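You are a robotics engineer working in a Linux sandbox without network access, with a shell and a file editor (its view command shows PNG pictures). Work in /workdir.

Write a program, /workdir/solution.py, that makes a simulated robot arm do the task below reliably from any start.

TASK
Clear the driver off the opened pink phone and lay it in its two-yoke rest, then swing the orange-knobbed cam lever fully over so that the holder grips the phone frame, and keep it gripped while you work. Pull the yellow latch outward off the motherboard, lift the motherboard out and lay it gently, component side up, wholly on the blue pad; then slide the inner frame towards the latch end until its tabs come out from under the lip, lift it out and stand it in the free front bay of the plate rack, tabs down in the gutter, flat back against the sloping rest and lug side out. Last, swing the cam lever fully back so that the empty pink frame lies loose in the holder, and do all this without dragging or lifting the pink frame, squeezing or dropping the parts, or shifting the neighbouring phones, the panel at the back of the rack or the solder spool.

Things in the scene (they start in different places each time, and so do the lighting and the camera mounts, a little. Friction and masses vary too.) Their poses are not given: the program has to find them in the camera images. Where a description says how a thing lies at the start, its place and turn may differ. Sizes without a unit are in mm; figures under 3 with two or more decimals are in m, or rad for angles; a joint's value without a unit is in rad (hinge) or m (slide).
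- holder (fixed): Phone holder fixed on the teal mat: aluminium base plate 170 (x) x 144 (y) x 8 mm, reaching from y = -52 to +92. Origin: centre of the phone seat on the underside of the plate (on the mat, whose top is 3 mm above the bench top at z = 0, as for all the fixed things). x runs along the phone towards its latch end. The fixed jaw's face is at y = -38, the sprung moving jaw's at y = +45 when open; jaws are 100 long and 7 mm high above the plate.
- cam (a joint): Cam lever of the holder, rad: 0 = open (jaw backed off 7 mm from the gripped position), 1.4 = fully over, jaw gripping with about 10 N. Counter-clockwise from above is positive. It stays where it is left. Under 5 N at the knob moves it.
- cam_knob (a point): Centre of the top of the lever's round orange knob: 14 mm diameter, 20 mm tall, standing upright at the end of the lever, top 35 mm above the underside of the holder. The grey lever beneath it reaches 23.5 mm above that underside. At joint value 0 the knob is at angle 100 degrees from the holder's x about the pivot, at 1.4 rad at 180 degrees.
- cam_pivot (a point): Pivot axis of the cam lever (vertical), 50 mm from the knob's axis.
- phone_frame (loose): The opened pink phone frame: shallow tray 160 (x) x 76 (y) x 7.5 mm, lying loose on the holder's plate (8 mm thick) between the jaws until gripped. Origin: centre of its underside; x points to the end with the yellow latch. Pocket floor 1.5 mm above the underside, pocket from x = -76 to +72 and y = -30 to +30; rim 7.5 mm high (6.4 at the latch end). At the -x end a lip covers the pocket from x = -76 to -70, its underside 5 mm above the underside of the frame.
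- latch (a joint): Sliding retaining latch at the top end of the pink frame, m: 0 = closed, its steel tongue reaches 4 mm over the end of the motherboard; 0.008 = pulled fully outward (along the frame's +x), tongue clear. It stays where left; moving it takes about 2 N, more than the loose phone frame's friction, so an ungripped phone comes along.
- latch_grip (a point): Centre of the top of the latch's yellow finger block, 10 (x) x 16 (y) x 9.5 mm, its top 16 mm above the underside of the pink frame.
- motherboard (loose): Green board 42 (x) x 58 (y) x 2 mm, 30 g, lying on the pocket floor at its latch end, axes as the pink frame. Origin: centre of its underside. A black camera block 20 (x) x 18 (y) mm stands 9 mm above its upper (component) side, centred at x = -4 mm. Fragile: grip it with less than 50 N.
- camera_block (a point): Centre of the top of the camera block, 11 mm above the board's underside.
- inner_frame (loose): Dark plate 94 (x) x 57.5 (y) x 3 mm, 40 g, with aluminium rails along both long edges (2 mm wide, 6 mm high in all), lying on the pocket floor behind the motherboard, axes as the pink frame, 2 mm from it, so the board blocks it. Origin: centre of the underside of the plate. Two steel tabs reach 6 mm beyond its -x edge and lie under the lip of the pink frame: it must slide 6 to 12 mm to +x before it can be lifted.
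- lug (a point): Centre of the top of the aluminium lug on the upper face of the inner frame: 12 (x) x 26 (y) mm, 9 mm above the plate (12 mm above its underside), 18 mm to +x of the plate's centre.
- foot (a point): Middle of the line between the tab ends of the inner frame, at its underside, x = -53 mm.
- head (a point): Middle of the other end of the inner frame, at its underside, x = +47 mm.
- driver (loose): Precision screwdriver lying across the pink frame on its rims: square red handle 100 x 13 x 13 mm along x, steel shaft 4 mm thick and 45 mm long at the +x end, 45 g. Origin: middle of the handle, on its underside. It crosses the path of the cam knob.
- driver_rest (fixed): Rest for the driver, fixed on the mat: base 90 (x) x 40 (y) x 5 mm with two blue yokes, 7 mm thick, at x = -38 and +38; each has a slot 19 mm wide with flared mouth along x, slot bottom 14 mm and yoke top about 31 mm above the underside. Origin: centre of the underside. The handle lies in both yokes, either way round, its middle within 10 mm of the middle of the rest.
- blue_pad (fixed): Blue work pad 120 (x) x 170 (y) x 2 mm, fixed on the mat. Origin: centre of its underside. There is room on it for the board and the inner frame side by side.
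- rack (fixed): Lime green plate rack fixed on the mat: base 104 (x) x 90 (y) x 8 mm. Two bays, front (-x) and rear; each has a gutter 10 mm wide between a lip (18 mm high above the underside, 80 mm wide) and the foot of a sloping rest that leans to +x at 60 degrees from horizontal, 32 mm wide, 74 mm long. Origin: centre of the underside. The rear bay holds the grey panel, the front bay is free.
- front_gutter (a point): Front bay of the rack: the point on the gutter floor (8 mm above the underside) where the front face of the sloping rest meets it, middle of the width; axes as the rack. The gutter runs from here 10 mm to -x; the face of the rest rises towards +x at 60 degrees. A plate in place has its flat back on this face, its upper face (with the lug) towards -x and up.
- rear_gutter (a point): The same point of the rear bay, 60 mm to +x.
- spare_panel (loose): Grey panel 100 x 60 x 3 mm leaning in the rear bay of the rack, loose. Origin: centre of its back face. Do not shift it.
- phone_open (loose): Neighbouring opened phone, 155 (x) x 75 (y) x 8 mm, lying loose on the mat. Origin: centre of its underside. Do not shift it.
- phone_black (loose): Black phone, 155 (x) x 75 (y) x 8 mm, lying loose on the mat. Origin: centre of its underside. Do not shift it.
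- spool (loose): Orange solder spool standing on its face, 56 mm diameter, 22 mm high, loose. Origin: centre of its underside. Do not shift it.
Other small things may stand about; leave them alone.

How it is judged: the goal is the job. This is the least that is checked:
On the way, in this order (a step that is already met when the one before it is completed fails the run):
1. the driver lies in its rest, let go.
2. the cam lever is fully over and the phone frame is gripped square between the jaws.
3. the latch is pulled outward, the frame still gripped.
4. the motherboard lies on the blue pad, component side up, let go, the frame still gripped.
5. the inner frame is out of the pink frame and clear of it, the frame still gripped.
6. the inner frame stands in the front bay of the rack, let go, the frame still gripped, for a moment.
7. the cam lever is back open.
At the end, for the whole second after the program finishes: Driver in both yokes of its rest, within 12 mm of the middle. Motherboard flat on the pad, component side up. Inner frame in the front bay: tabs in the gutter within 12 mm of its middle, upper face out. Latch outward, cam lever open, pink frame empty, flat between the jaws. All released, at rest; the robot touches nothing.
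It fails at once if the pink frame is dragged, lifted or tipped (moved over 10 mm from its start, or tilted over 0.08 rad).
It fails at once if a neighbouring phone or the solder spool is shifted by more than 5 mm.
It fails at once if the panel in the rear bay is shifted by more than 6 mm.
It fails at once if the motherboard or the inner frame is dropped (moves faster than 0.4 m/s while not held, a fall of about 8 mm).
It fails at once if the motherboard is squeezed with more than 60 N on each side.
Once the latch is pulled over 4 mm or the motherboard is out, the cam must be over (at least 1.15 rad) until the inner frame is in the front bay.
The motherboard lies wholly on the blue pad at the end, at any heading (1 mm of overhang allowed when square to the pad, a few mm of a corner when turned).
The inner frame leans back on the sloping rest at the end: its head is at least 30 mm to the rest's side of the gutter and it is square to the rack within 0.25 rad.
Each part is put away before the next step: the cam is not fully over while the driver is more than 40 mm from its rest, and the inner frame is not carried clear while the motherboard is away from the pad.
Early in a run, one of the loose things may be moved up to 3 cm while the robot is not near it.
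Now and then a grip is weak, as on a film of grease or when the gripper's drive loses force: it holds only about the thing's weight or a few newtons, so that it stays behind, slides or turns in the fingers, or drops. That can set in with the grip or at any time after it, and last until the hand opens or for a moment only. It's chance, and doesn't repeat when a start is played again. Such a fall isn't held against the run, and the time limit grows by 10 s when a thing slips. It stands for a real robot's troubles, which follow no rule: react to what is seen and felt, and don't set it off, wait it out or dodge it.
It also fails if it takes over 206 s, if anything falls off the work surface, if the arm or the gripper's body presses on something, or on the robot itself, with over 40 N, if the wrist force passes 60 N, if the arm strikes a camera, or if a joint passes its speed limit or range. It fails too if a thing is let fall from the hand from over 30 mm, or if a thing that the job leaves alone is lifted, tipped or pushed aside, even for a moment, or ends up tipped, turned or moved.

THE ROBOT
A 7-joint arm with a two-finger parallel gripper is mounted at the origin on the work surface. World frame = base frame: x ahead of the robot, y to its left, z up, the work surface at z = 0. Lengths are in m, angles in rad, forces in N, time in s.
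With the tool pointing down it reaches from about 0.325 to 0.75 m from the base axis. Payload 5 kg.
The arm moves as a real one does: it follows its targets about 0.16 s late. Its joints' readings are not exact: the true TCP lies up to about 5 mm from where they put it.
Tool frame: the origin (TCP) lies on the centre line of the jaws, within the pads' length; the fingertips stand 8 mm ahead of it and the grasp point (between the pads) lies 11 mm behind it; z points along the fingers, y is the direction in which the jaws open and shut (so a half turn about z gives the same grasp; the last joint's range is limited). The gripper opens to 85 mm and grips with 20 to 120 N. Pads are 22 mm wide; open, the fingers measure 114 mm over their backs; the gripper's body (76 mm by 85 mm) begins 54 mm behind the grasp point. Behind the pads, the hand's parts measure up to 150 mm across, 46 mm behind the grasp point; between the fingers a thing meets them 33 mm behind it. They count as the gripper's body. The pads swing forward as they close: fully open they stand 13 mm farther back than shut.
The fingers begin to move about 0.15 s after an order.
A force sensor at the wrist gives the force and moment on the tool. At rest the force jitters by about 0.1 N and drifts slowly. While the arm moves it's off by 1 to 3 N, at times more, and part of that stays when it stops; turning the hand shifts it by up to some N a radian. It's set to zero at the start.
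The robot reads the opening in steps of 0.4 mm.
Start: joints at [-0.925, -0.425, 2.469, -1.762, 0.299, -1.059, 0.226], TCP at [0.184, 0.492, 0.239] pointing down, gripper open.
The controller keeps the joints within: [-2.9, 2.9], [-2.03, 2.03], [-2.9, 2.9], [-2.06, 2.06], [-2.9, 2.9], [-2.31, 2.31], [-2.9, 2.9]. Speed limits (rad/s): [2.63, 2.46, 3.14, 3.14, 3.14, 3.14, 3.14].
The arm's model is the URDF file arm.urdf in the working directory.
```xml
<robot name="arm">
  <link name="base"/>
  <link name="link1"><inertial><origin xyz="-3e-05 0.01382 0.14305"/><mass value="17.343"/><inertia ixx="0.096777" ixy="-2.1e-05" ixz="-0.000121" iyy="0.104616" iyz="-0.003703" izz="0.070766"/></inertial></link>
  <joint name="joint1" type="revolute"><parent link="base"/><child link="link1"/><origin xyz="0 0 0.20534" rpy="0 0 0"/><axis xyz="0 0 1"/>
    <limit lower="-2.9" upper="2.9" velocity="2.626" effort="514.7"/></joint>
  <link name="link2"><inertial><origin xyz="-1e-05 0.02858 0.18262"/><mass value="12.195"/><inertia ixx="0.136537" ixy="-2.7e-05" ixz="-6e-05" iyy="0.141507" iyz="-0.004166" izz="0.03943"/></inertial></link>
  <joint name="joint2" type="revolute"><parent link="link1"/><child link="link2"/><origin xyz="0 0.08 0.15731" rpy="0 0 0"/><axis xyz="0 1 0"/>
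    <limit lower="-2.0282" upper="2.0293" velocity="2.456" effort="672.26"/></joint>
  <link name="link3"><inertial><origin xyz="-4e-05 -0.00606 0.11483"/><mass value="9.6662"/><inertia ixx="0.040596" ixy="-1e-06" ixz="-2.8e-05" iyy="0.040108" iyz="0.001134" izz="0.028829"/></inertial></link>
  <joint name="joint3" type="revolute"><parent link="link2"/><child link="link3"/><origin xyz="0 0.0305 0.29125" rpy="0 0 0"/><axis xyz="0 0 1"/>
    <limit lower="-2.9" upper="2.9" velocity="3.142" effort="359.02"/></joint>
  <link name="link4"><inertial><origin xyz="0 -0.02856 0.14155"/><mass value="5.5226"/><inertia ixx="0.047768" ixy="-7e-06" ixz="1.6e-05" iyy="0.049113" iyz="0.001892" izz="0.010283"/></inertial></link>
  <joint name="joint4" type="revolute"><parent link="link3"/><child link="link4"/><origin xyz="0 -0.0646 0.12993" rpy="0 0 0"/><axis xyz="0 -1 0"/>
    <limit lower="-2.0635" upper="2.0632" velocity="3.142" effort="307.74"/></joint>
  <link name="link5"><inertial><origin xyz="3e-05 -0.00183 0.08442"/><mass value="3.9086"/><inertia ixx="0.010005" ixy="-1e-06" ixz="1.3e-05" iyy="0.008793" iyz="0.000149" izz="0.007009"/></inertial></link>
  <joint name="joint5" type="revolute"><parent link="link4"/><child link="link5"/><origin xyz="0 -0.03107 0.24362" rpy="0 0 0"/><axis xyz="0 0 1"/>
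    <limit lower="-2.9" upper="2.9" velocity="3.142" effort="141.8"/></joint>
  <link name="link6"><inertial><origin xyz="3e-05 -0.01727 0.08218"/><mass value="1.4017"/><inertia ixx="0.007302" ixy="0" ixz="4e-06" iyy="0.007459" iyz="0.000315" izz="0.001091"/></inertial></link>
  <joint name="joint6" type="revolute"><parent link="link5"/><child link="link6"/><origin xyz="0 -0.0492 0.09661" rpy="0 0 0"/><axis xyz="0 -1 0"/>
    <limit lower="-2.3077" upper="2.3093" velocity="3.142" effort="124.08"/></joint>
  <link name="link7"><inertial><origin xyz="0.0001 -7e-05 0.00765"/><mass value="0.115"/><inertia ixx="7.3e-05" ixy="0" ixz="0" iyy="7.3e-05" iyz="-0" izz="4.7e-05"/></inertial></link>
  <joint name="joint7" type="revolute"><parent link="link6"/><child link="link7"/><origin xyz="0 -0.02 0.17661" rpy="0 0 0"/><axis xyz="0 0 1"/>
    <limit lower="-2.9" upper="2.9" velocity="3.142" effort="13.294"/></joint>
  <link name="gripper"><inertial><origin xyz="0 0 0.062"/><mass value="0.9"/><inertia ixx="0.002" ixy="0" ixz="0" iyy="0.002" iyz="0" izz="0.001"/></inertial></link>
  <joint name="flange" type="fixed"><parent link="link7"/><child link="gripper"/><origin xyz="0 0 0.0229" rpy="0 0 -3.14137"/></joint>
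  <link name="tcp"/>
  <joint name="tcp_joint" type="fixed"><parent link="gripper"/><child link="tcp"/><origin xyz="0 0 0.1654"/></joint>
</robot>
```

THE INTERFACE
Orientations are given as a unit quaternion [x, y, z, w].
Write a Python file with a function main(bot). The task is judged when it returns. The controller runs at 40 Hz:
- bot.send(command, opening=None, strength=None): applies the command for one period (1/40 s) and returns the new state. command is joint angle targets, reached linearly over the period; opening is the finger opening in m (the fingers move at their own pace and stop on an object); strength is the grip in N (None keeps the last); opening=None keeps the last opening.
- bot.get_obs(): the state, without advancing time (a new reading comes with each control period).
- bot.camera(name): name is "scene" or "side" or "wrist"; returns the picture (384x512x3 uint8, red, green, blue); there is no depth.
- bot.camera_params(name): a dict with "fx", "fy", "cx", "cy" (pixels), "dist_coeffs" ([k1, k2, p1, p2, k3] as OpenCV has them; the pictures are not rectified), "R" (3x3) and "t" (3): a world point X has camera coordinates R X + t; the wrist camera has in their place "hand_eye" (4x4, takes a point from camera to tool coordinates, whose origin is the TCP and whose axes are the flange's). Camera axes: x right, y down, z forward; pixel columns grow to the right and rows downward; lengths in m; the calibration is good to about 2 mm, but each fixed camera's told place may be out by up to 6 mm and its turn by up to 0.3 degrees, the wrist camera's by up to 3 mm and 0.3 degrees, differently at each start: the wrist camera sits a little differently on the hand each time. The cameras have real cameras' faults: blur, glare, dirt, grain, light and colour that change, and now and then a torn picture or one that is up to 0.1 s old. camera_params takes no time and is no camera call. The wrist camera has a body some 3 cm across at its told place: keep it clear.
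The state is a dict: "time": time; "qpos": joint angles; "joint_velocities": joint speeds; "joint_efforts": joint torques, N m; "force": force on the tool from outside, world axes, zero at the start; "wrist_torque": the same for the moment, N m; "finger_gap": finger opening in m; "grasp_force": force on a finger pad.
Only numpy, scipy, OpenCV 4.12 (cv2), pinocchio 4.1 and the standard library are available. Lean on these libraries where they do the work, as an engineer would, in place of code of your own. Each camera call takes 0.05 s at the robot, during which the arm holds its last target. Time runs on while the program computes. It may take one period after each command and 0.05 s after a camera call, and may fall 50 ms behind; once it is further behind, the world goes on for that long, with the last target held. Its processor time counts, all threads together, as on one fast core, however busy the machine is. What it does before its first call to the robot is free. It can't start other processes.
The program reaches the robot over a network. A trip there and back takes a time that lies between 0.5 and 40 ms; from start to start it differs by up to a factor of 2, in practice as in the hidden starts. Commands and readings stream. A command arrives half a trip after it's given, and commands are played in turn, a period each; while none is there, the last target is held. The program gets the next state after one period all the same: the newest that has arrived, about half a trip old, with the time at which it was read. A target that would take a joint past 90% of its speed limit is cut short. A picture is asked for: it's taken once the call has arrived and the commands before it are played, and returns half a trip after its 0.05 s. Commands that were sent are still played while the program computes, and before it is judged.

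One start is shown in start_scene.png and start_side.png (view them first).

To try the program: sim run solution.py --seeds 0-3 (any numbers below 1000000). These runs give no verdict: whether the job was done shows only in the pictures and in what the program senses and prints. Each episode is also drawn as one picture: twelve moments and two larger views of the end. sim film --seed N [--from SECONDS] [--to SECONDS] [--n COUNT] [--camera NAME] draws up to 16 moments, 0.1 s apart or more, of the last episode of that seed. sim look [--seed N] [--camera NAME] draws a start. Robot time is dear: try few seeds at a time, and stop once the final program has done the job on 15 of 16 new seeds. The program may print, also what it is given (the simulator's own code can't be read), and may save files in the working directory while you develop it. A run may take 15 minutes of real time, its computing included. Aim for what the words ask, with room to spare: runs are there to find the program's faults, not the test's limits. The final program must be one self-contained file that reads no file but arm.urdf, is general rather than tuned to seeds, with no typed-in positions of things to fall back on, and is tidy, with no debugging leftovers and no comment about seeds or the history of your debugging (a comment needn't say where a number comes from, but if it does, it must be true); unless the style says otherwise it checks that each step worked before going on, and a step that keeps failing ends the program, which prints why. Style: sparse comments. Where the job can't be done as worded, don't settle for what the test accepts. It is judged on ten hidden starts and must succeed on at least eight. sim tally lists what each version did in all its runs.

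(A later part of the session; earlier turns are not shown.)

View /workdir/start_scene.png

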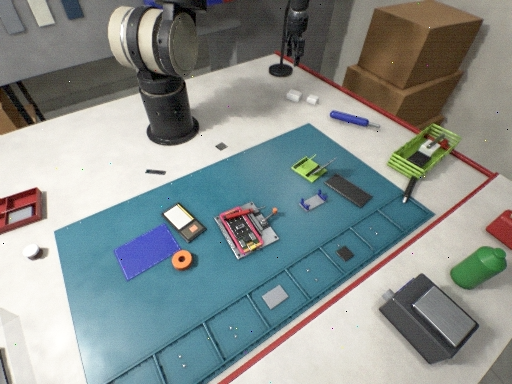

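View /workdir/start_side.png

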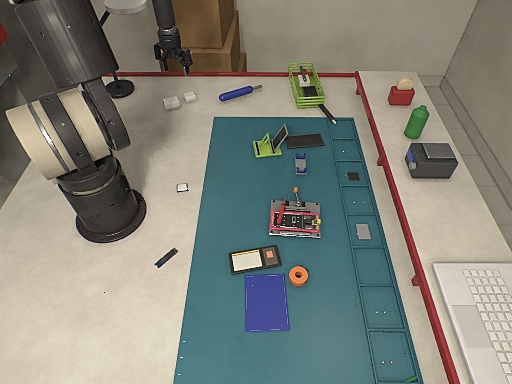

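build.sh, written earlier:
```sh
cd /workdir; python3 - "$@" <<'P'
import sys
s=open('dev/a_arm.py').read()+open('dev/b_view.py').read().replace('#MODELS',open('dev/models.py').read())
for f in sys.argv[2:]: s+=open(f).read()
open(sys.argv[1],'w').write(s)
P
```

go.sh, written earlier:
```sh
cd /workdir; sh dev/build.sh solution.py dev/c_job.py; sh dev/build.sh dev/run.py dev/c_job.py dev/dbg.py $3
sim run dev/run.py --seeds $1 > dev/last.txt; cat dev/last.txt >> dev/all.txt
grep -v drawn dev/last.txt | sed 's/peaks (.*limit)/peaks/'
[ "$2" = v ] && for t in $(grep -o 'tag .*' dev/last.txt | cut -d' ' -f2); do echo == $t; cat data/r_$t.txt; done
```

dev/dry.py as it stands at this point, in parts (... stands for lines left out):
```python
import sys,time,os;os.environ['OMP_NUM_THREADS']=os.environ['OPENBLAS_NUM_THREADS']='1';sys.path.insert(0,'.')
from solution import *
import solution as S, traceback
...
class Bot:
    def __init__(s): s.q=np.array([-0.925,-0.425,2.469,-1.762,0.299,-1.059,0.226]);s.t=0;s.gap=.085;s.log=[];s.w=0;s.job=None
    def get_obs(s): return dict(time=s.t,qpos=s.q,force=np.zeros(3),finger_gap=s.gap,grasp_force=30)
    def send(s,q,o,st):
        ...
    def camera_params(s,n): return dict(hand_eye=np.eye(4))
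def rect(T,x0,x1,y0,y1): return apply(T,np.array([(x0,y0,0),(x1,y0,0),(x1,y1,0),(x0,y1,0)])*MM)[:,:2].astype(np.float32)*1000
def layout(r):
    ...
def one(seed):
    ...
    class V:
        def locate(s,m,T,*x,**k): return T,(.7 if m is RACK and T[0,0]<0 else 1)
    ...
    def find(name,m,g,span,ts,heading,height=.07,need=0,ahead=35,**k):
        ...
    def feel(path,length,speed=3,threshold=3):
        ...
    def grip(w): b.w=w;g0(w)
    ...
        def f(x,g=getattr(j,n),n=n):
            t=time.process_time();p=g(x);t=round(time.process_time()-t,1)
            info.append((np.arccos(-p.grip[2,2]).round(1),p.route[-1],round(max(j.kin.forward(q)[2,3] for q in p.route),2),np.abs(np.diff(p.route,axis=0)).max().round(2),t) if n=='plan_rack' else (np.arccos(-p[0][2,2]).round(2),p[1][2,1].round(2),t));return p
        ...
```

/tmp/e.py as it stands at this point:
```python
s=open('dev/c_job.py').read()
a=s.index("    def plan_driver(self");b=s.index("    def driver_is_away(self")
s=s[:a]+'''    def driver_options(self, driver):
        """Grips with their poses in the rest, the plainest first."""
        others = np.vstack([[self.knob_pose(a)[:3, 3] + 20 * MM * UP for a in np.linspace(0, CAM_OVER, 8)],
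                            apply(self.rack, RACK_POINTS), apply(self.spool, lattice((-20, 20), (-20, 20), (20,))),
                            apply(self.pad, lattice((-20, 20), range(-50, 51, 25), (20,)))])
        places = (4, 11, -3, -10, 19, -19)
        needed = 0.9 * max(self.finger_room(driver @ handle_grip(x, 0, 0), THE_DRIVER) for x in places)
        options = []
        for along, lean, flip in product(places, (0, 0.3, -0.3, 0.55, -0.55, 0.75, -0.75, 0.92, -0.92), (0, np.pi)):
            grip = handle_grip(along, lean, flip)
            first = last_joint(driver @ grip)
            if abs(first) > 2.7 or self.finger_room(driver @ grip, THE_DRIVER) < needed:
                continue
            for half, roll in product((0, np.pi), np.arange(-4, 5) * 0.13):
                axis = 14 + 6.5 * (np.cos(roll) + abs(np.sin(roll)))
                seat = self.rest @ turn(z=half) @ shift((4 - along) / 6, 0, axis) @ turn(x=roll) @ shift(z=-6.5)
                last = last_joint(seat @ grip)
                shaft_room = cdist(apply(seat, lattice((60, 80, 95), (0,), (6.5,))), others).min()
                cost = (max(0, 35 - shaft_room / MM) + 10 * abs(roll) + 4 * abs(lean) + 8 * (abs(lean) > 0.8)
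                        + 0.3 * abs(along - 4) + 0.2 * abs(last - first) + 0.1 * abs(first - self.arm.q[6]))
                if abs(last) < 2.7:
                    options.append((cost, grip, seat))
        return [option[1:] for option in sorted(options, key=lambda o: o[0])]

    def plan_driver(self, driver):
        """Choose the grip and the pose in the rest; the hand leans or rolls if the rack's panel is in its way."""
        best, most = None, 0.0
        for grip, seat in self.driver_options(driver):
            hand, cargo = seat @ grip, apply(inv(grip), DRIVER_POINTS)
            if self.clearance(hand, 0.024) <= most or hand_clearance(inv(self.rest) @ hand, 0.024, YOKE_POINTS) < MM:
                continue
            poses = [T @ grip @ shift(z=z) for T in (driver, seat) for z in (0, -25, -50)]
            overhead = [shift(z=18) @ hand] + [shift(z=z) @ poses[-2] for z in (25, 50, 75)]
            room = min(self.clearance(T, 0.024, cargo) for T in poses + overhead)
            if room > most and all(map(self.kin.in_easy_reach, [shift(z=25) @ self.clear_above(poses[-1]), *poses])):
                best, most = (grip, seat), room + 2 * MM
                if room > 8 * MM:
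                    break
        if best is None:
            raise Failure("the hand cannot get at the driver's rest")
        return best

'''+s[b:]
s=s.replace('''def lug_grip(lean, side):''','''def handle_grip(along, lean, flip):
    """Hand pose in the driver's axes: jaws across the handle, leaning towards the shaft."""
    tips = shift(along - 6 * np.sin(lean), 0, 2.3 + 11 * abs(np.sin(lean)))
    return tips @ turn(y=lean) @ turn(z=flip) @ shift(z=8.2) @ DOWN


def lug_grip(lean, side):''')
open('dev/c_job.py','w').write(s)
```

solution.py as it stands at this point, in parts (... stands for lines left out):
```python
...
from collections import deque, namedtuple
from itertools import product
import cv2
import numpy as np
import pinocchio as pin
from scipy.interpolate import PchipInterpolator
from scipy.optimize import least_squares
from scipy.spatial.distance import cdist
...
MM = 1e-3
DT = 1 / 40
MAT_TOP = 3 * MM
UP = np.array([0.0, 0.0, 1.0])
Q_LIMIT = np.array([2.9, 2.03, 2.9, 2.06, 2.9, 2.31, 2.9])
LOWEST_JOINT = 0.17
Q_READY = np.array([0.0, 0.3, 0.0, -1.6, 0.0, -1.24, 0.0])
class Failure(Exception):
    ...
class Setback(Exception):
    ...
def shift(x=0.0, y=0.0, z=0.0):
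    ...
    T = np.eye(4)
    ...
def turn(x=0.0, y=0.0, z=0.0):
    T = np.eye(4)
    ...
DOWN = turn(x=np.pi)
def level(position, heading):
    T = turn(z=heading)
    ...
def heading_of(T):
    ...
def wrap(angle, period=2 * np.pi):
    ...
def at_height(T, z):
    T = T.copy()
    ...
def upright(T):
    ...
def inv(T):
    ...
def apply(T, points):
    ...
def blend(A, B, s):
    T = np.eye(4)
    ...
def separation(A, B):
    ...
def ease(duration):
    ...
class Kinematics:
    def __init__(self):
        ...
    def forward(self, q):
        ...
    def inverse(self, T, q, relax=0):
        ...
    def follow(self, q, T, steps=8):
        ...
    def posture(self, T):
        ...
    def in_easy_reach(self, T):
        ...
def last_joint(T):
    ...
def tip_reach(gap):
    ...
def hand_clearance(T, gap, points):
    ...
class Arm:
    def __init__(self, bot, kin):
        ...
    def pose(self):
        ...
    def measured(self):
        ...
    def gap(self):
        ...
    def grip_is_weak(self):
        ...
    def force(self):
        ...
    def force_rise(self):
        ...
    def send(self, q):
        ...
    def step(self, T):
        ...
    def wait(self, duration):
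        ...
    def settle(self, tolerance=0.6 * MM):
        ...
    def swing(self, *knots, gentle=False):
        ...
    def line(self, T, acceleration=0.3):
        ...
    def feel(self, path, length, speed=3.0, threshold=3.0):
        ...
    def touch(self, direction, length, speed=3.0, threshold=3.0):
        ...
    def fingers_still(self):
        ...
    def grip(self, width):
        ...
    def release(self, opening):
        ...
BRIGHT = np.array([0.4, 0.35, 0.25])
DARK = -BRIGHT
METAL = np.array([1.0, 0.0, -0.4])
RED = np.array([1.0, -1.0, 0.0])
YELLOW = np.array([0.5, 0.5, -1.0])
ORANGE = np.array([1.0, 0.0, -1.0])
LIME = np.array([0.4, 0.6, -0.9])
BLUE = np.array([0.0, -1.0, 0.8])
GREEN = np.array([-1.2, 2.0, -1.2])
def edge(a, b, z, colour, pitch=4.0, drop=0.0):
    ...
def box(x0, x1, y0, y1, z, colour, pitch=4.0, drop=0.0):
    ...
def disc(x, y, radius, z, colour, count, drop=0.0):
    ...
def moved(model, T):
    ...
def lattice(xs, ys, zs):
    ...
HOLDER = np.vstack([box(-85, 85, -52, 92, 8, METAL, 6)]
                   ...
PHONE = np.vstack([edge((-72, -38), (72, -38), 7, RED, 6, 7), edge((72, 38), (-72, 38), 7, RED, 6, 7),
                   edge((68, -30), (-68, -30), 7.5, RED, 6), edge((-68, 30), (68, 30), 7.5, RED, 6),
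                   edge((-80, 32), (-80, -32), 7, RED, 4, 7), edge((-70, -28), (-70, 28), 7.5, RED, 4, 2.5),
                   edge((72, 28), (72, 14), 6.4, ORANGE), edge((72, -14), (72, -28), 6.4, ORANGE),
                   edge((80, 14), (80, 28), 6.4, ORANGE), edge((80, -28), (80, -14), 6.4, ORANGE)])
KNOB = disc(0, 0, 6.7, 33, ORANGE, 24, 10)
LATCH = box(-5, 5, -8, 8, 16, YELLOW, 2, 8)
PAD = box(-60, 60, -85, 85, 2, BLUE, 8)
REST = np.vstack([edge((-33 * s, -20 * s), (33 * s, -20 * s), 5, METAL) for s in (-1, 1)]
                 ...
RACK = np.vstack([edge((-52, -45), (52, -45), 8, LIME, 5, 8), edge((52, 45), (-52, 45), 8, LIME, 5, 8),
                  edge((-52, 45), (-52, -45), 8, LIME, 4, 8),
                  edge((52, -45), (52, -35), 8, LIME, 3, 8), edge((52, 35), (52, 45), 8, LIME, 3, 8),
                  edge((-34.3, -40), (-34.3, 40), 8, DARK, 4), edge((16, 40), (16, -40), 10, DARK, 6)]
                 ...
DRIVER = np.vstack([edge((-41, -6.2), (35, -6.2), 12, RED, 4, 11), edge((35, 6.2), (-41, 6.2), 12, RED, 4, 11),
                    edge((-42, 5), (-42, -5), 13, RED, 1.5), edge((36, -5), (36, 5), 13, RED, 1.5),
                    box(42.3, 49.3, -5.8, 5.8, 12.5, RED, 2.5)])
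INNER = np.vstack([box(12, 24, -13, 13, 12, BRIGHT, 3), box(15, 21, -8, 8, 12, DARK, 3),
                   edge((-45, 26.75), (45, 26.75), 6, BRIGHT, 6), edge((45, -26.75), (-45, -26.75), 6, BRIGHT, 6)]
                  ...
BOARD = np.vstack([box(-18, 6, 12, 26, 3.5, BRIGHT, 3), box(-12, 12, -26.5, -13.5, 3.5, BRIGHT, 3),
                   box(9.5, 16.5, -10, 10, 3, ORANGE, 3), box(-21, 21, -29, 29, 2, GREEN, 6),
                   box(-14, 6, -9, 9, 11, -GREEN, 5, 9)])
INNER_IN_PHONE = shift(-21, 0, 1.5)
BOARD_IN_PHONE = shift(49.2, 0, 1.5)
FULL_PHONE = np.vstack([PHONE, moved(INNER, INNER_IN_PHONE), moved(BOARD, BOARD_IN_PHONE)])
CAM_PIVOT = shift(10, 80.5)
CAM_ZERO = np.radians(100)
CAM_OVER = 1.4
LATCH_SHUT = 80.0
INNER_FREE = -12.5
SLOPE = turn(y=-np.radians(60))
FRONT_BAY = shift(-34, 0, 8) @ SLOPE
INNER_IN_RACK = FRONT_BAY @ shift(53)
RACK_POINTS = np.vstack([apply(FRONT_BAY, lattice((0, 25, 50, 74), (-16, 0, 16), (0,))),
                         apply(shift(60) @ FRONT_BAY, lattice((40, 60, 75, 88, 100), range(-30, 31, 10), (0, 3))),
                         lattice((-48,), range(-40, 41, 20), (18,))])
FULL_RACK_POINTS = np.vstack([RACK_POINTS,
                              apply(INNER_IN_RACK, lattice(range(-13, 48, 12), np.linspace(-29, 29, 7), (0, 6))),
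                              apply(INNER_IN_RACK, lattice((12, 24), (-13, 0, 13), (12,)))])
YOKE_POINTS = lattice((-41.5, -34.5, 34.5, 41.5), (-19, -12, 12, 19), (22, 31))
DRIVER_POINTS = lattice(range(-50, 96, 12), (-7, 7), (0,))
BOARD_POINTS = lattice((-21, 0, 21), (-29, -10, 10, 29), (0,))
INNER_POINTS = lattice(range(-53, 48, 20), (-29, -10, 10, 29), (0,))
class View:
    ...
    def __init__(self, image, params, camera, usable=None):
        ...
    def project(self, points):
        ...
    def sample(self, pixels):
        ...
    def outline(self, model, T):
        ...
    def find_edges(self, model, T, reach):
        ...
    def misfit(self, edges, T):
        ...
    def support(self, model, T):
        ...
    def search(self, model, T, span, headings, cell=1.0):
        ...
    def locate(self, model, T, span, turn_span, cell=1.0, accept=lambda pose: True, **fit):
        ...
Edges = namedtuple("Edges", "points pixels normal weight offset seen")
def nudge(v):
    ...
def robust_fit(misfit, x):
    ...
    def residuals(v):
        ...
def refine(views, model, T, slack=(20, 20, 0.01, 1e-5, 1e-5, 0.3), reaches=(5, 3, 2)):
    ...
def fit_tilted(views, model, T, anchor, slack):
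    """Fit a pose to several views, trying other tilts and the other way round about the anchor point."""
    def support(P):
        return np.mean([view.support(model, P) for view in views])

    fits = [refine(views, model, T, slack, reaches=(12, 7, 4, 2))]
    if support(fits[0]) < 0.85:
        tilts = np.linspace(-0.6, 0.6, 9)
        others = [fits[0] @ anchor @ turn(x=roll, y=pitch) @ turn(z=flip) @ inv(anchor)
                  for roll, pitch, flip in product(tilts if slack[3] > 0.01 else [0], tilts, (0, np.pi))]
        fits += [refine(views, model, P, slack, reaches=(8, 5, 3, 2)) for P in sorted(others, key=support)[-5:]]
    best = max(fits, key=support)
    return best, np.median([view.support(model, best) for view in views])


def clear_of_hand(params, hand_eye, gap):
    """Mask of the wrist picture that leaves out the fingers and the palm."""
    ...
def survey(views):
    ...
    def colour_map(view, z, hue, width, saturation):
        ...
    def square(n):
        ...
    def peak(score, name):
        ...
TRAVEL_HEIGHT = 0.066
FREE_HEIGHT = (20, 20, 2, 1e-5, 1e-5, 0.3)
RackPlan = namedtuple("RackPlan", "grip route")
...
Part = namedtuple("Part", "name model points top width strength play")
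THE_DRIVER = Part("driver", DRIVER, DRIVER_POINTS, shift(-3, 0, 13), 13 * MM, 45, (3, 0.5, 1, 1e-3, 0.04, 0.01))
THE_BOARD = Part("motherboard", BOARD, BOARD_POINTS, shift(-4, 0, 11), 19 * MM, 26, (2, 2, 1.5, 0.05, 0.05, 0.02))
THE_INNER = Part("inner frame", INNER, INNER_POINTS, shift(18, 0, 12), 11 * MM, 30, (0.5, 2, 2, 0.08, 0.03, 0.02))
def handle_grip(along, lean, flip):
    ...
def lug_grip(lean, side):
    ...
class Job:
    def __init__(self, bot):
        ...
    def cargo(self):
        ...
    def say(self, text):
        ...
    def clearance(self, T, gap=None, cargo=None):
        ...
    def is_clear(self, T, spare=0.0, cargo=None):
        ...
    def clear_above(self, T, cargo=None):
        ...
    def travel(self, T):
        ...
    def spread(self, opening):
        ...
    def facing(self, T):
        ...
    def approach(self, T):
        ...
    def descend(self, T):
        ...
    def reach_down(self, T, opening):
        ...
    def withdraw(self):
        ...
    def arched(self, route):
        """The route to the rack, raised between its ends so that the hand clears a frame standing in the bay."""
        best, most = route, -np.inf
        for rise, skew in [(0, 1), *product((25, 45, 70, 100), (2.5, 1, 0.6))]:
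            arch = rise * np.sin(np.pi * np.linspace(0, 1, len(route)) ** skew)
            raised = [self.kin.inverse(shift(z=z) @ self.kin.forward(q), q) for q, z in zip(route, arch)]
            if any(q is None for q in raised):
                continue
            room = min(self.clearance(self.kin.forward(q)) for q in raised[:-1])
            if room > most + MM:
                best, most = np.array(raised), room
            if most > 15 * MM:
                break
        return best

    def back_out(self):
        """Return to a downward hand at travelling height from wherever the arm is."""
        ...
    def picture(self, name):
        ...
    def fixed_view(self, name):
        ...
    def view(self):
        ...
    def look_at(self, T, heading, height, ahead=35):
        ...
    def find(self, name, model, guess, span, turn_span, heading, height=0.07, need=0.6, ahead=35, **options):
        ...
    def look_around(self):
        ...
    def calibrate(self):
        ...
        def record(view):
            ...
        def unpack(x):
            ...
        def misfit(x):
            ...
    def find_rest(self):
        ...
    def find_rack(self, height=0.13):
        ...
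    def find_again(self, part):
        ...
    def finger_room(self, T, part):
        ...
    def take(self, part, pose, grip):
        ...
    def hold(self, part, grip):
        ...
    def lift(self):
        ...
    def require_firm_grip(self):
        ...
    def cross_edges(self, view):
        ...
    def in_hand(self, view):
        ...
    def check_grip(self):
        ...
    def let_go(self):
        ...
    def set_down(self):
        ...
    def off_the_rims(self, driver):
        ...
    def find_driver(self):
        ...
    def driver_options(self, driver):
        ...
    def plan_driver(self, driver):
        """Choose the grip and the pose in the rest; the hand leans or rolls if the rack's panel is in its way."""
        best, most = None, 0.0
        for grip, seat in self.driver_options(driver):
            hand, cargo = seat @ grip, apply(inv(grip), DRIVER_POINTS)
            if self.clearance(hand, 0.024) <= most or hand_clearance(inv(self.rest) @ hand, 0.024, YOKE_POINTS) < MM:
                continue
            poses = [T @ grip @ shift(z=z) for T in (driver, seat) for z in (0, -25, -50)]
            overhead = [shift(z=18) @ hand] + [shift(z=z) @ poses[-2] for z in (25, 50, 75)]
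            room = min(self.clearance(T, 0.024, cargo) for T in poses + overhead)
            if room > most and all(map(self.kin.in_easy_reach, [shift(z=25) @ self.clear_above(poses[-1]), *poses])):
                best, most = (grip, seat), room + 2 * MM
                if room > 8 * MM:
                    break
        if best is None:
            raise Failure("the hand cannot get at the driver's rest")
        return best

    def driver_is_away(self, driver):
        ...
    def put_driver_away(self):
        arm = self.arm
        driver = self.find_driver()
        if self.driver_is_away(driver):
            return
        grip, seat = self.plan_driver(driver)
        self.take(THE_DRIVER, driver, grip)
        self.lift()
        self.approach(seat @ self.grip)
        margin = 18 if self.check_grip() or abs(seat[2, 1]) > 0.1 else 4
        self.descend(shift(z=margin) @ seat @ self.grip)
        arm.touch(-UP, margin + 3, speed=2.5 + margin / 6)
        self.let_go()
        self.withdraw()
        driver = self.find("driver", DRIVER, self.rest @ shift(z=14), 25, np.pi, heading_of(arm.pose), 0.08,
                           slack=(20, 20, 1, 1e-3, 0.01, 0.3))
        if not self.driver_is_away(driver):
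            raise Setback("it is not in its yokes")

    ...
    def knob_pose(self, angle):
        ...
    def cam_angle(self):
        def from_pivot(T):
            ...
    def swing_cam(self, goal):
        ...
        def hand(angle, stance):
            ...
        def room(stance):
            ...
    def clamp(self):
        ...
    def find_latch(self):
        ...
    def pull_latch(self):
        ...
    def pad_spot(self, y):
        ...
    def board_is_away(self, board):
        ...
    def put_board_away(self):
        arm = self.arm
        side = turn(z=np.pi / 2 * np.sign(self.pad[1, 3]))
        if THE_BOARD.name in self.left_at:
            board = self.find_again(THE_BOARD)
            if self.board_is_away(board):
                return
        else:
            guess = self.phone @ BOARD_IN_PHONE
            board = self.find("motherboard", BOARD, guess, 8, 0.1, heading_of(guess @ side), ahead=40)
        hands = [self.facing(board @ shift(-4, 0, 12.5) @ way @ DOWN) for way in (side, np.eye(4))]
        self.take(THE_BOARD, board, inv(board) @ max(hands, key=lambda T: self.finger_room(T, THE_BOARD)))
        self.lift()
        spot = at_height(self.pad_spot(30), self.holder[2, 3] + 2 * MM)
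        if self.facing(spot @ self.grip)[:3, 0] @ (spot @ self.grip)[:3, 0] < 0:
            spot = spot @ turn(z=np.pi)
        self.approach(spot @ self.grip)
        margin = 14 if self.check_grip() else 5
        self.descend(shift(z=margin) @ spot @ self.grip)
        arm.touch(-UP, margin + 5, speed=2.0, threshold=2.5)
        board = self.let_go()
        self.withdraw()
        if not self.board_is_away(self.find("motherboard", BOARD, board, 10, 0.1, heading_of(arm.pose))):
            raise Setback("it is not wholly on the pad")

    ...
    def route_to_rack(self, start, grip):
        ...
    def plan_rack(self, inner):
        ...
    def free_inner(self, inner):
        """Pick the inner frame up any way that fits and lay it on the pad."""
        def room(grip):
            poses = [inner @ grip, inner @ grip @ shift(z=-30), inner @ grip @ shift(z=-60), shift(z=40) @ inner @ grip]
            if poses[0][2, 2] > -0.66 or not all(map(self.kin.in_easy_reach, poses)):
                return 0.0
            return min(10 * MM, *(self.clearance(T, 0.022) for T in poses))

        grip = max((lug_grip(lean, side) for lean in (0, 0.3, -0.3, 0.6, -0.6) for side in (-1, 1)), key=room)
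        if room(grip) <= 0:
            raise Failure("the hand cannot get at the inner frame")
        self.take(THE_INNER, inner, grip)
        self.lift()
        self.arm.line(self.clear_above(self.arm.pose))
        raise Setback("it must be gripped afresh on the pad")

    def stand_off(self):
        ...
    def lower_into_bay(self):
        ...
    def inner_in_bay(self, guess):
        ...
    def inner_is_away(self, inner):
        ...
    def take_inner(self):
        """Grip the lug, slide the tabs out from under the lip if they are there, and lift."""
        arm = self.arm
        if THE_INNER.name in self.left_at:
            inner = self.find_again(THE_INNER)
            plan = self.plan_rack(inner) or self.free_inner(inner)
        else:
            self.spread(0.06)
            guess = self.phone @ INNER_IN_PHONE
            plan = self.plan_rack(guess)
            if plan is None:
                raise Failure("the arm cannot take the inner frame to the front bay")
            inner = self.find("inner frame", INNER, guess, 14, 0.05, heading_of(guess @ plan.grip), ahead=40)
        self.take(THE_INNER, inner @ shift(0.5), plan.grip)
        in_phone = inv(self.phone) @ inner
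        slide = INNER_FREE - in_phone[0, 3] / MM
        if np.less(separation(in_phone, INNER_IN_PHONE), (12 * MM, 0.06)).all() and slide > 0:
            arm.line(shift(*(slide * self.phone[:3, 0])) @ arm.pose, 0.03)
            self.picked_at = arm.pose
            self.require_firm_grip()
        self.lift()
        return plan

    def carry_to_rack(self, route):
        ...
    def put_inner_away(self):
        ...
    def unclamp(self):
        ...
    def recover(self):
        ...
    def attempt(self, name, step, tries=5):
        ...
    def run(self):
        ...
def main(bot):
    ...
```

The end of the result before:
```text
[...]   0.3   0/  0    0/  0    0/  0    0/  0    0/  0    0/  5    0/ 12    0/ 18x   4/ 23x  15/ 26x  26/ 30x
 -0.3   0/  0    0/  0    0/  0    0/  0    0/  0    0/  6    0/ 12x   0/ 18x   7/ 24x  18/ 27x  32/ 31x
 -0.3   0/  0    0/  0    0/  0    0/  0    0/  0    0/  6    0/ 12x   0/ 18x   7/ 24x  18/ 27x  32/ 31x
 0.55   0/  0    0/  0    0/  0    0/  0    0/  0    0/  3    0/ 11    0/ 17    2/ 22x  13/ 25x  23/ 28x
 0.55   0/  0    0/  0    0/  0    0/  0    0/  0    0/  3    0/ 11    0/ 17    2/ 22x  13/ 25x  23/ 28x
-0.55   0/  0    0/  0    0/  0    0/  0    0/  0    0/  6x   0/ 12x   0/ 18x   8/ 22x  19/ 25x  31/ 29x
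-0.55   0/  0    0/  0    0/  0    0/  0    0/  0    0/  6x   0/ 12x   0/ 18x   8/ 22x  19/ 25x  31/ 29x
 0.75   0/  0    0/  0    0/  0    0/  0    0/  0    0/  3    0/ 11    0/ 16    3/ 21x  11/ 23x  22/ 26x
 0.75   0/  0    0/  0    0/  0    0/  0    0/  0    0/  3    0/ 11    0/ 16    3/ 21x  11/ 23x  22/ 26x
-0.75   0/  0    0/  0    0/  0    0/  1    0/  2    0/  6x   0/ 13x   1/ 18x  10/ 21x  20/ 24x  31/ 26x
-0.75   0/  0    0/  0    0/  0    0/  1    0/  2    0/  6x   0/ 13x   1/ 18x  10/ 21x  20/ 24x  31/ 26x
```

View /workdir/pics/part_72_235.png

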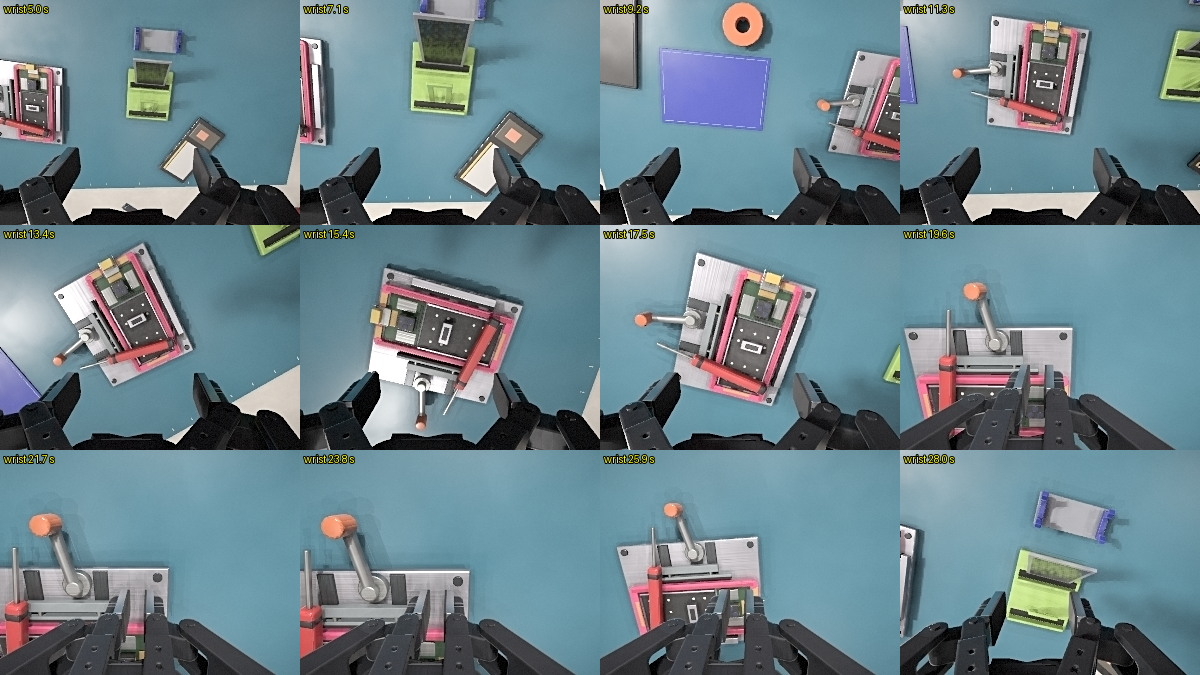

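```bash
cd /workdir && sed -i 's/^            info.append((np.arccos(-p.grip/            if p is None: return p\n&/' dev/dry.py;  TIGHT=1 python3 dev/dry.py 200 | cut -c1-200
```

```text
0 [] 9 put_inner_away 0.4 0.22 1.9 94 [ 0.53 -0.08  0.49  0.27 -0.01  0.6   0.25] [((0.75), (0.0), 0.3), ((0.6), ([ 1.4 ,  1.15, -0.3 , -1.73, -0.96, -1.03,  0.84]), (0.12), (0.15), 0.4)]
1 [] 8 put_inner_away 0.37 0.27 1.9 81 [ 0.62 -0.07  0.44 -0.3   0.17  0.58 -0.3 ] [((0.3), (0.13), 0.2), ((0.0), ([-1.2 ,  0.87, -0.1 , -1.91,  1.52, -1.11, -1.16]), (0.12), (0.2), 0.3)]
2 [] 9 put_inner_away 0.42 0.25 1.9 87 [ 0.51  0.09  0.5   0.37 -0.16  0.62  0.34] [((0.75), (0.0), 0.3), ((0.2), ([ 1.49,  1.16, -0.41, -1.69, -1.05, -0.81,  0.93]), (0.12), (0.15), 0.3)]
3 [] 9 put_inner_away 0.42 0.22 1.9 87 [ 0.5   0.09  0.4   0.3  -0.01  0.52  0.33] [((0.0), (0.26), 0.2), ((0.6), ([ 1.53,  1.12, -0.21, -1.73, -0.84, -1.18,  0.87]), (0.12), (0.13), 0.4)]
4 [] 8 put_inner_away 0.33 0.25 1.9 81 [0.62 0.12 0.5  0.37 0.23 0.62 0.35] [((0.55), (0.0), 0.2), ((0.0), ([ 1.67,  1.38, -0.76, -1.96,  0.62,  0.49,  2.35]), (0.12), (0.2), 0.3)]
5 [] 9 put_driver_away 0.41 0.22 1.9 82 [ 0.6   0.02  0.39  0.29 -0.05  0.53  0.33] [((0.0), (0.0), 0.1), ((0.6), ([ 1.52,  1.11, -0.19, -1.74, -0.81, -1.2 ,  0.88]), (0.12), (0.12), 0.5)]
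6 [] 8 put_inner_away 0.4 0.27 1.9 80 [ 0.51 -0.01  0.47 -0.32  0.24  0.59 -0.25] [((0.0), (0.0), 0.1), ((0.0), ([-1.41,  0.83,  0.27, -1.83,  1.26, -0.9 , -0.94]), (0.12), (0.17), 0.2)]
7 [] 9 put_inner_away 0.42 0.25 1.9 85 [ 0.61  0.08  0.44  0.41 -0.26  0.55  0.38] [((0.3), (0.38), 0.2), ((0.2), ([ 1.52,  1.15, -0.26, -1.52, -0.89, -1.09,  0.85]), (0.12), (0.11), 0.3)]
8 [] 9 put_inner_away 0.39 0.26 1.9 81 [ 0.59 -0.03  0.44 -0.3   0.01  0.55 -0.35] [((0.3), (0.0), 0.1), ((0.2), ([-1.33,  0.85,  0.04, -1.89,  1.37, -1.06, -0.99]), (0.12), (0.19), 0.2)]
9 [] 9 put_inner_away 0.42 0.23 1.9 90 [ 0.56  0.01  0.42  0.21 -0.19  0.53  0.24] [((0.3), (0.0), 0.1), ((0.6), ([ 1.42,  1.11, -0.24, -1.8 , -0.8 , -1.14,  0.9 ]), (0.12), (0.13), 0.4)]
10 [] 9 put_inner_away 0.37 0.26 1.9 80 [ 0.56 -0.02  0.4  -0.25  0.14  0.53 -0.24] [((0.0), (0.26), 0.1), ((0.2), ([-1.24,  0.89, -0.11, -1.9 ,  1.32, -1.21, -1.08]), (0.12), (0.17), 0.2)]
11 [] 7 put_inner_away 0.39 0.2 1.9 90 [ 0.51 -0.09  0.47  0.23  0.09  0.58  0.29] [((0.3), (0.0), 0.1), ((0.8), ([ 1.41,  1.2 , -0.3 , -1.75, -0.89, -1.1 ,  0.81]), (0.12), (0.14), 0.3)]
114 [] 2 put_driver_away 0.37 0.27 1.9 89 [ 0.48 -0.    0.5  -0.35 -0.03  0.61 -0.38] [((0.55), (0.5), 2.3), ((0.0), ([-1.21,  0.84,  0.04, -1.92,  1.75, -0.91, -1.14]), (0.12), (0.32), 0.1)]
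115 ['put_inner_away: the arm cannot take the inner frame to the front bay take_inner'] 12 put_driver_away 0.42 0.33 1.9 54 [ 0.55 -0.07  0.45 -0.2  -0.12  0.56 -0.19] [((0.55), (0.0), 0.1)]
155 [] 4 put_driver_away 0.4 0.26 1.9 84 [ 0.6  -0.02  0.43 -0.37 -0.15  0.53 -0.4 ] [((0.55), (0.38), 1.3), ((0.2), ([-1.46,  0.84,  0.16, -1.87,  1.4 , -0.95, -0.94]), (0.12), (0.19), 0.2)]
fails 1 vmax 1.9 t [84. 94.]
```

```bash
cd /workdir && cat > /tmp/e.py <<'E'
s=open('dev/c_job.py').read()
for x,y in [('''        return best

    def free_inner(self, inner):
        """Pick the inner frame up any way that fits and lay it on the pad."""
''','''        return best or RackPlan(self.any_lug_grip(inner), None)

    def any_lug_grip(self, inner):
        """A grip that at least gets the inner frame to the pad."""
'''),
('''        self.take(THE_INNER, inner, grip)
        self.lift()
        self.arm.line(self.clear_above(self.arm.pose))
        raise Setback("it must be gripped afresh on the pad")
''','''        return grip
'''),
("self.plan_rack(inner) or self.free_inner(inner)","self.plan_rack(inner)"),
('''            if plan is None:
                raise Failure("the arm cannot take the inner frame to the front bay")
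''',''),
('''        self.lift()
        return plan
''','''        self.lift()
        if plan.route is None:
            arm.line(self.clear_above(arm.pose))
            raise Setback("it must be gripped afresh on the pad")
        return plan
''')]:
    assert s.count(x)==1,x; s=s.replace(x,y)
open('dev/c_job.py','w').write(s)
E
python3 /tmp/e.py && sed -i 's/if p is None: return p/if n=="plan_rack" and p.route is None: return p/' dev/dry.py && sh dev/build.sh solution.py dev/c_job.py;  python3 dev/dry.py 400 | cut -c1-200 | tail -n +13;  TIGHT=1 python3 dev/dry.py 120 | cut -c1-200 | tail -n +13; sh dev/go.sh 235 v | cut -c1-170 | awk '($1+0>26 && $1+0<60) || !($1+0) || $1+0>100'; sim film --seed 235 --from 31 --to 50 --n 16 --camera wrist
```

```text
fails 0 vmax 1.9 t [81.5 91. ]
114 [] 2 put_driver_away 0.37 0.27 1.9 89 [ 0.48 -0.    0.5  -0.35 -0.03  0.61 -0.38] [((0.55), (0.5), 2.5), ((0.0), ([-1.21,  0.84,  0.04, -1.92,  1.75, -0.91, -1.14]), (0.12), (0.32), 0.2)]
115 ['put_inner_away: it must be gripped afresh on the pad take_inner'] 12 put_driver_away 0.42 0.33 1.9 61 [ 0.55 -0.07  0.45 -0.2  -0.12  0.56 -0.19] [((0.55), (0.0), 0.1)]
fails 1 vmax 1.9 t [84. 94.]
seed 235: ran (131.85 s, 2.67 s of it while the program computed)
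  peaks: {'wrist_N': 18.41, 'joint_speed': 0.64}
  printed:
      49.6 s  driver in its rest, 1.7 mm from the middle
     114.8 s  inner frame in the front bay, 1.6 mm from the middle, 0.02 rad off square
     130.2 s  cam at -0.05 rad
     130.2 s  done
    tag 51_2_61208 weak [79]
== 51_2_61208
  27.3  v 11 locate REST [ 3.71  2.75  0.33 -0.   -0.   85.58] 0.92
  29.2  v 12 locate DRIVER [ 7.45 15.93  0.   -0.    0.   -9.73] 0.97
  33.0    grip 11.9 22.1 [-0.44  0.49  2.8 ] 5.2
  33.3  v 13 cross 8  22
  34.6  v 14 cross 6 6 45
  40.1  v 15 cross 1 1 45
  40.2  v 15 in_hand None
  45.3    feel 17.6 of 21 peak 8.2
  49.8  v 16 locate DRIVER [   1.72   -1.02   -0.11    0.1    -0.   -179.23] 1.0
  49.8 driver in its rest, 1.7 mm from the middle
  51.9  v 17 locate KNOB [11.17 32.39 -0.    0.    0.    0.  ] 1.0
  59.0    feel 4.15 of 6.5 peak 7.4
 103.9  v 32 cross 33 27 30
 108.0    feel 5.93 of 11 peak 6.9
 113.3    feel 10.5 of 17 peak 9.6
 115.0  v 33 locate INNER [ 0.76  1.64 -1.45  0.92  0.08 -0.18] 0.99
 115.0  v 33 locate INNER [-1.54  1.45 -1.37  0.89  0.08 -0.21] 0.99
 115.0 inner frame in the front bay, 1.6 mm from the middle, 0.02 rad off square
 120.2  v 34 locate KNOB [ 13.4  -32.24   0.     0.    -0.     0.  ] 1.0
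 127.8    feel 4.46 of 6.5 peak 6.5
 130.4  v 35 locate KNOB [12.91 34.48  0.    0.   -0.    0.  ] 1.0
 130.4 cam at -0.05 rad
 130.4 done
picture: /workdir/pics/part_73_235.png
```

View /workdir/pics/part_73_235.png

```bash
cd /workdir && awk '$1>60&&$1<100' data/r_*61208.txt | cut -c1-130; sim tally | tail -8
```

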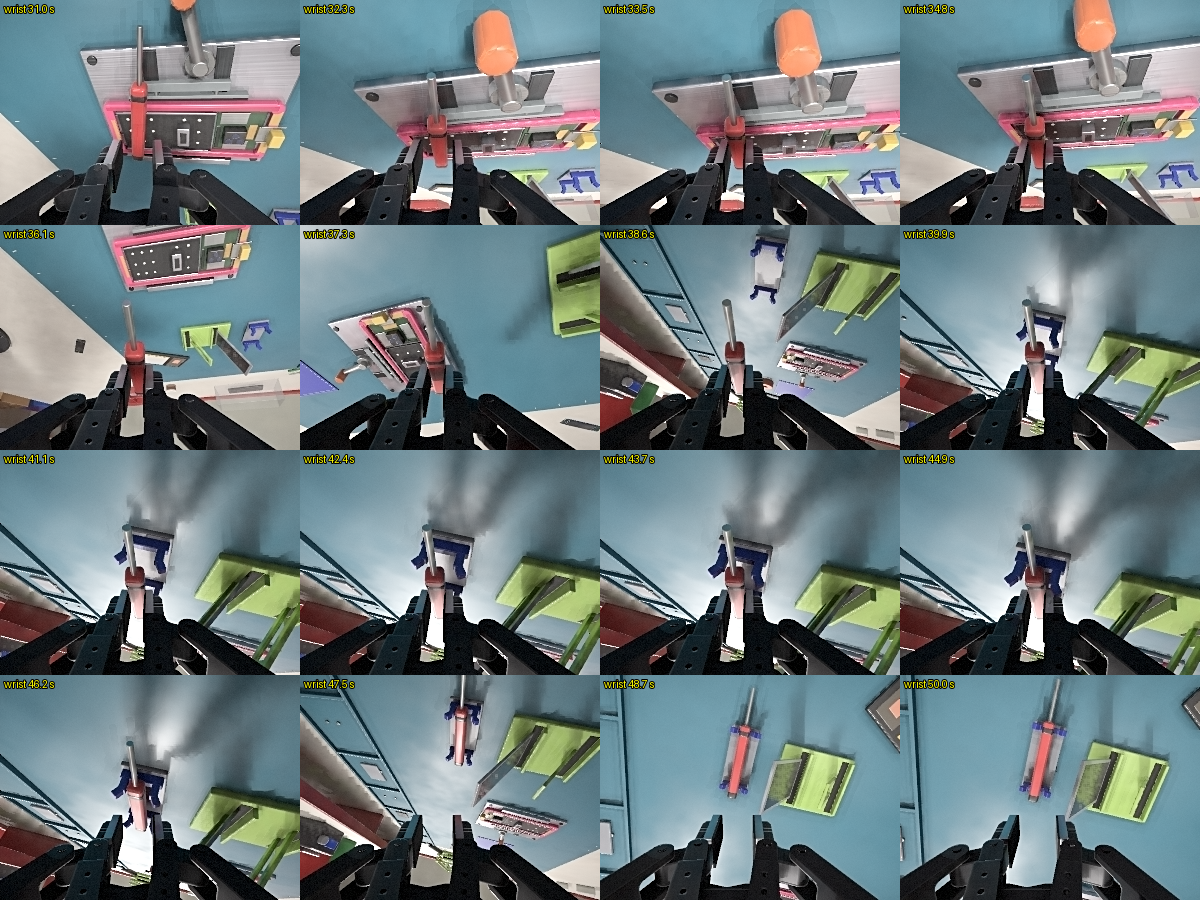

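```text
  61.5  v 18 locate KNOB [ 13.83 -32.58  -0.    -0.     0.    -0.  ] 1.0
  61.5 cam at 1.43 rad
  63.1  v 19 locate FULL_PHONE [ 0.07 -2.84  0.    0.    0.    0.37] 0.92
  64.7  v 20 locate LATCH [-4.55 -0.03  0.   -0.   -0.   -0.  ] 0.85
  67.3    grip 14.7 20.4 [-0.43 -4.26  1.66] 9.5
  68.8    feel None of 7 peak 2.1
  71.0    feel None of 2.8 peak 2.9
  73.6  v 21 locate LATCH [ 3.8  -0.94  0.   -0.   -0.    0.  ] 0.81
  73.6 latch pulled from -0.6 to 7.8 mm
  75.8  v 22 locate BOARD [-0.83  0.21  0.   -0.    0.   -0.17] 0.93
  78.0    grip 19.1 22.1 [-0.93  0.74  4.16] 6.1
  78.3  v 23 cross 27  22
  79.6  v 24 cross 24 17 22
  82.7  v 25 cross 26 15 29
  85.8    feel 2.25 of 10 peak 6.8
  88.1  v 26 locate BOARD [-0.64  0.28 -0.    0.    0.   -0.15] 0.88
  88.1 motherboard on the pad, 26 mm inside its edge
  90.4  v 27 locate RACK [ 1.06 -2.77  0.    0.    0.    0.16] 0.98
  90.4  v 27 locate RACK [ 0.83  0.15  2.7   0.   -0.   -0.06] 1.0
  90.5  v 27 locate RACK [18.03 -0.16  2.12 -0.    0.   -0.08] 0.75
  90.7 plan (array([  18.  ,    0.7 ,   16.24, -114.69,  114.69,   23.25]), array([-1.05,  0.87,  0.03, -1.91,  1.54, -1.04, -0.93
  93.3  v 28 locate INNER [ 1.07 -0.44 -0.    0.    0.   -0.3 ] 1.0
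  95.9    grip 10.7 22.1 [-1.42 -1.    6.5 ] 7.1
  96.2  v 29 cross 31 4 22
  97.7  v 30 cross 28 28 22
  99.0  v 31 cross 30 28 30
version 15, solution.py: 6 runs, on seeds 200-205; peak wrist force 19 N, highest fall 0 mm, largest shift of a thing to be left alone 5 mm
version 16, solution.py: 4 runs, on seeds 210-213; peak wrist force 61 N, highest fall 6 mm, largest shift of a thing to be left alone 122 mm
version 17, dev/run.py: 2 runs, on seeds 210,221; peak wrist force 38 N, highest fall 0 mm, largest shift of a thing to be left alone 5 mm
version 18, solution.py: 6 runs, on seeds 220-225; peak wrist force 37 N, highest fall 0 mm, largest shift of a thing to be left alone 5 mm
version 19, dev/run.py: 2 runs, on seeds 221,235; peak wrist force 18 N, highest fall 0 mm, largest shift of a thing to be left alone 5 mm
version 20, solution.py: 6 runs, on seeds 230-235; peak wrist force 18 N, highest fall 0 mm, largest shift of a thing to be left alone 6 mm
version 21, dev/run.py: 1 runs, on seeds 235; peak wrist force 18 N, highest fall 0 mm, largest shift of a thing to be left alone 4 mm
The program as it stands hasn't run.
```

```bash
cd /workdir && python3 - <<'E'
s=open('dev/c_job.py').read()
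x="hand_clearance(inv(self.rest) @ hand, 0.024, YOKE_POINTS) < MM";assert x in s
open('dev/c_job.py','w').write(s.replace(x,"self.finger_room(hand, THE_DRIVER) < MM"))
import subprocess,cv2,numpy as np
def f(seed,t):
    o=subprocess.run(f"sim film --seed {seed} --from {t} --to {t+.1} --n 1 --camera wrist",shell=True,capture_output=True,text=True).stdout
    return cv2.resize(cv2.imread(o.split()[-1]),(512,384))
im=[f(s,17.3) for s in range(230,235)]+[f(234,7.7),f(234,91.2),f(231,86.5)]
cv2.imwrite('dev/m.png',np.vstack([np.hstack(im[:4]),np.hstack(im[4:])]))
E
sh dev/build.sh solution.py dev/c_job.py; TIGHT=1 python3 dev/dry.py 200 | cut -c1-170 | tail -n +13
```

View /workdir/dev/m.png

```text
114 [] 2 put_driver_away 0.37 0.27 1.9 89 [ 0.48 -0.    0.5  -0.35 -0.03  0.61 -0.38] [((0.55), (0.5), 2.7), ((0.0), ([-1.21,  0.84,  0.04, -1.92,  1.75, -0.91, -1.14]), 
115 ['put_inner_away: it must be gripped afresh on the pad take_inner'] 12 put_driver_away 0.42 0.33 1.9 61 [ 0.55 -0.07  0.45 -0.2  -0.12  0.56 -0.19] [((0.55), (0.0), 0
155 [] 4 put_driver_away 0.4 0.26 1.9 84 [ 0.6  -0.02  0.43 -0.37 -0.15  0.53 -0.4 ] [((0.55), (0.38), 1.7), ((0.2), ([-1.46,  0.84,  0.16, -1.87,  1.4 , -0.95, -0.94]), 
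fails 1 vmax 1.9 t [84. 94.]
```

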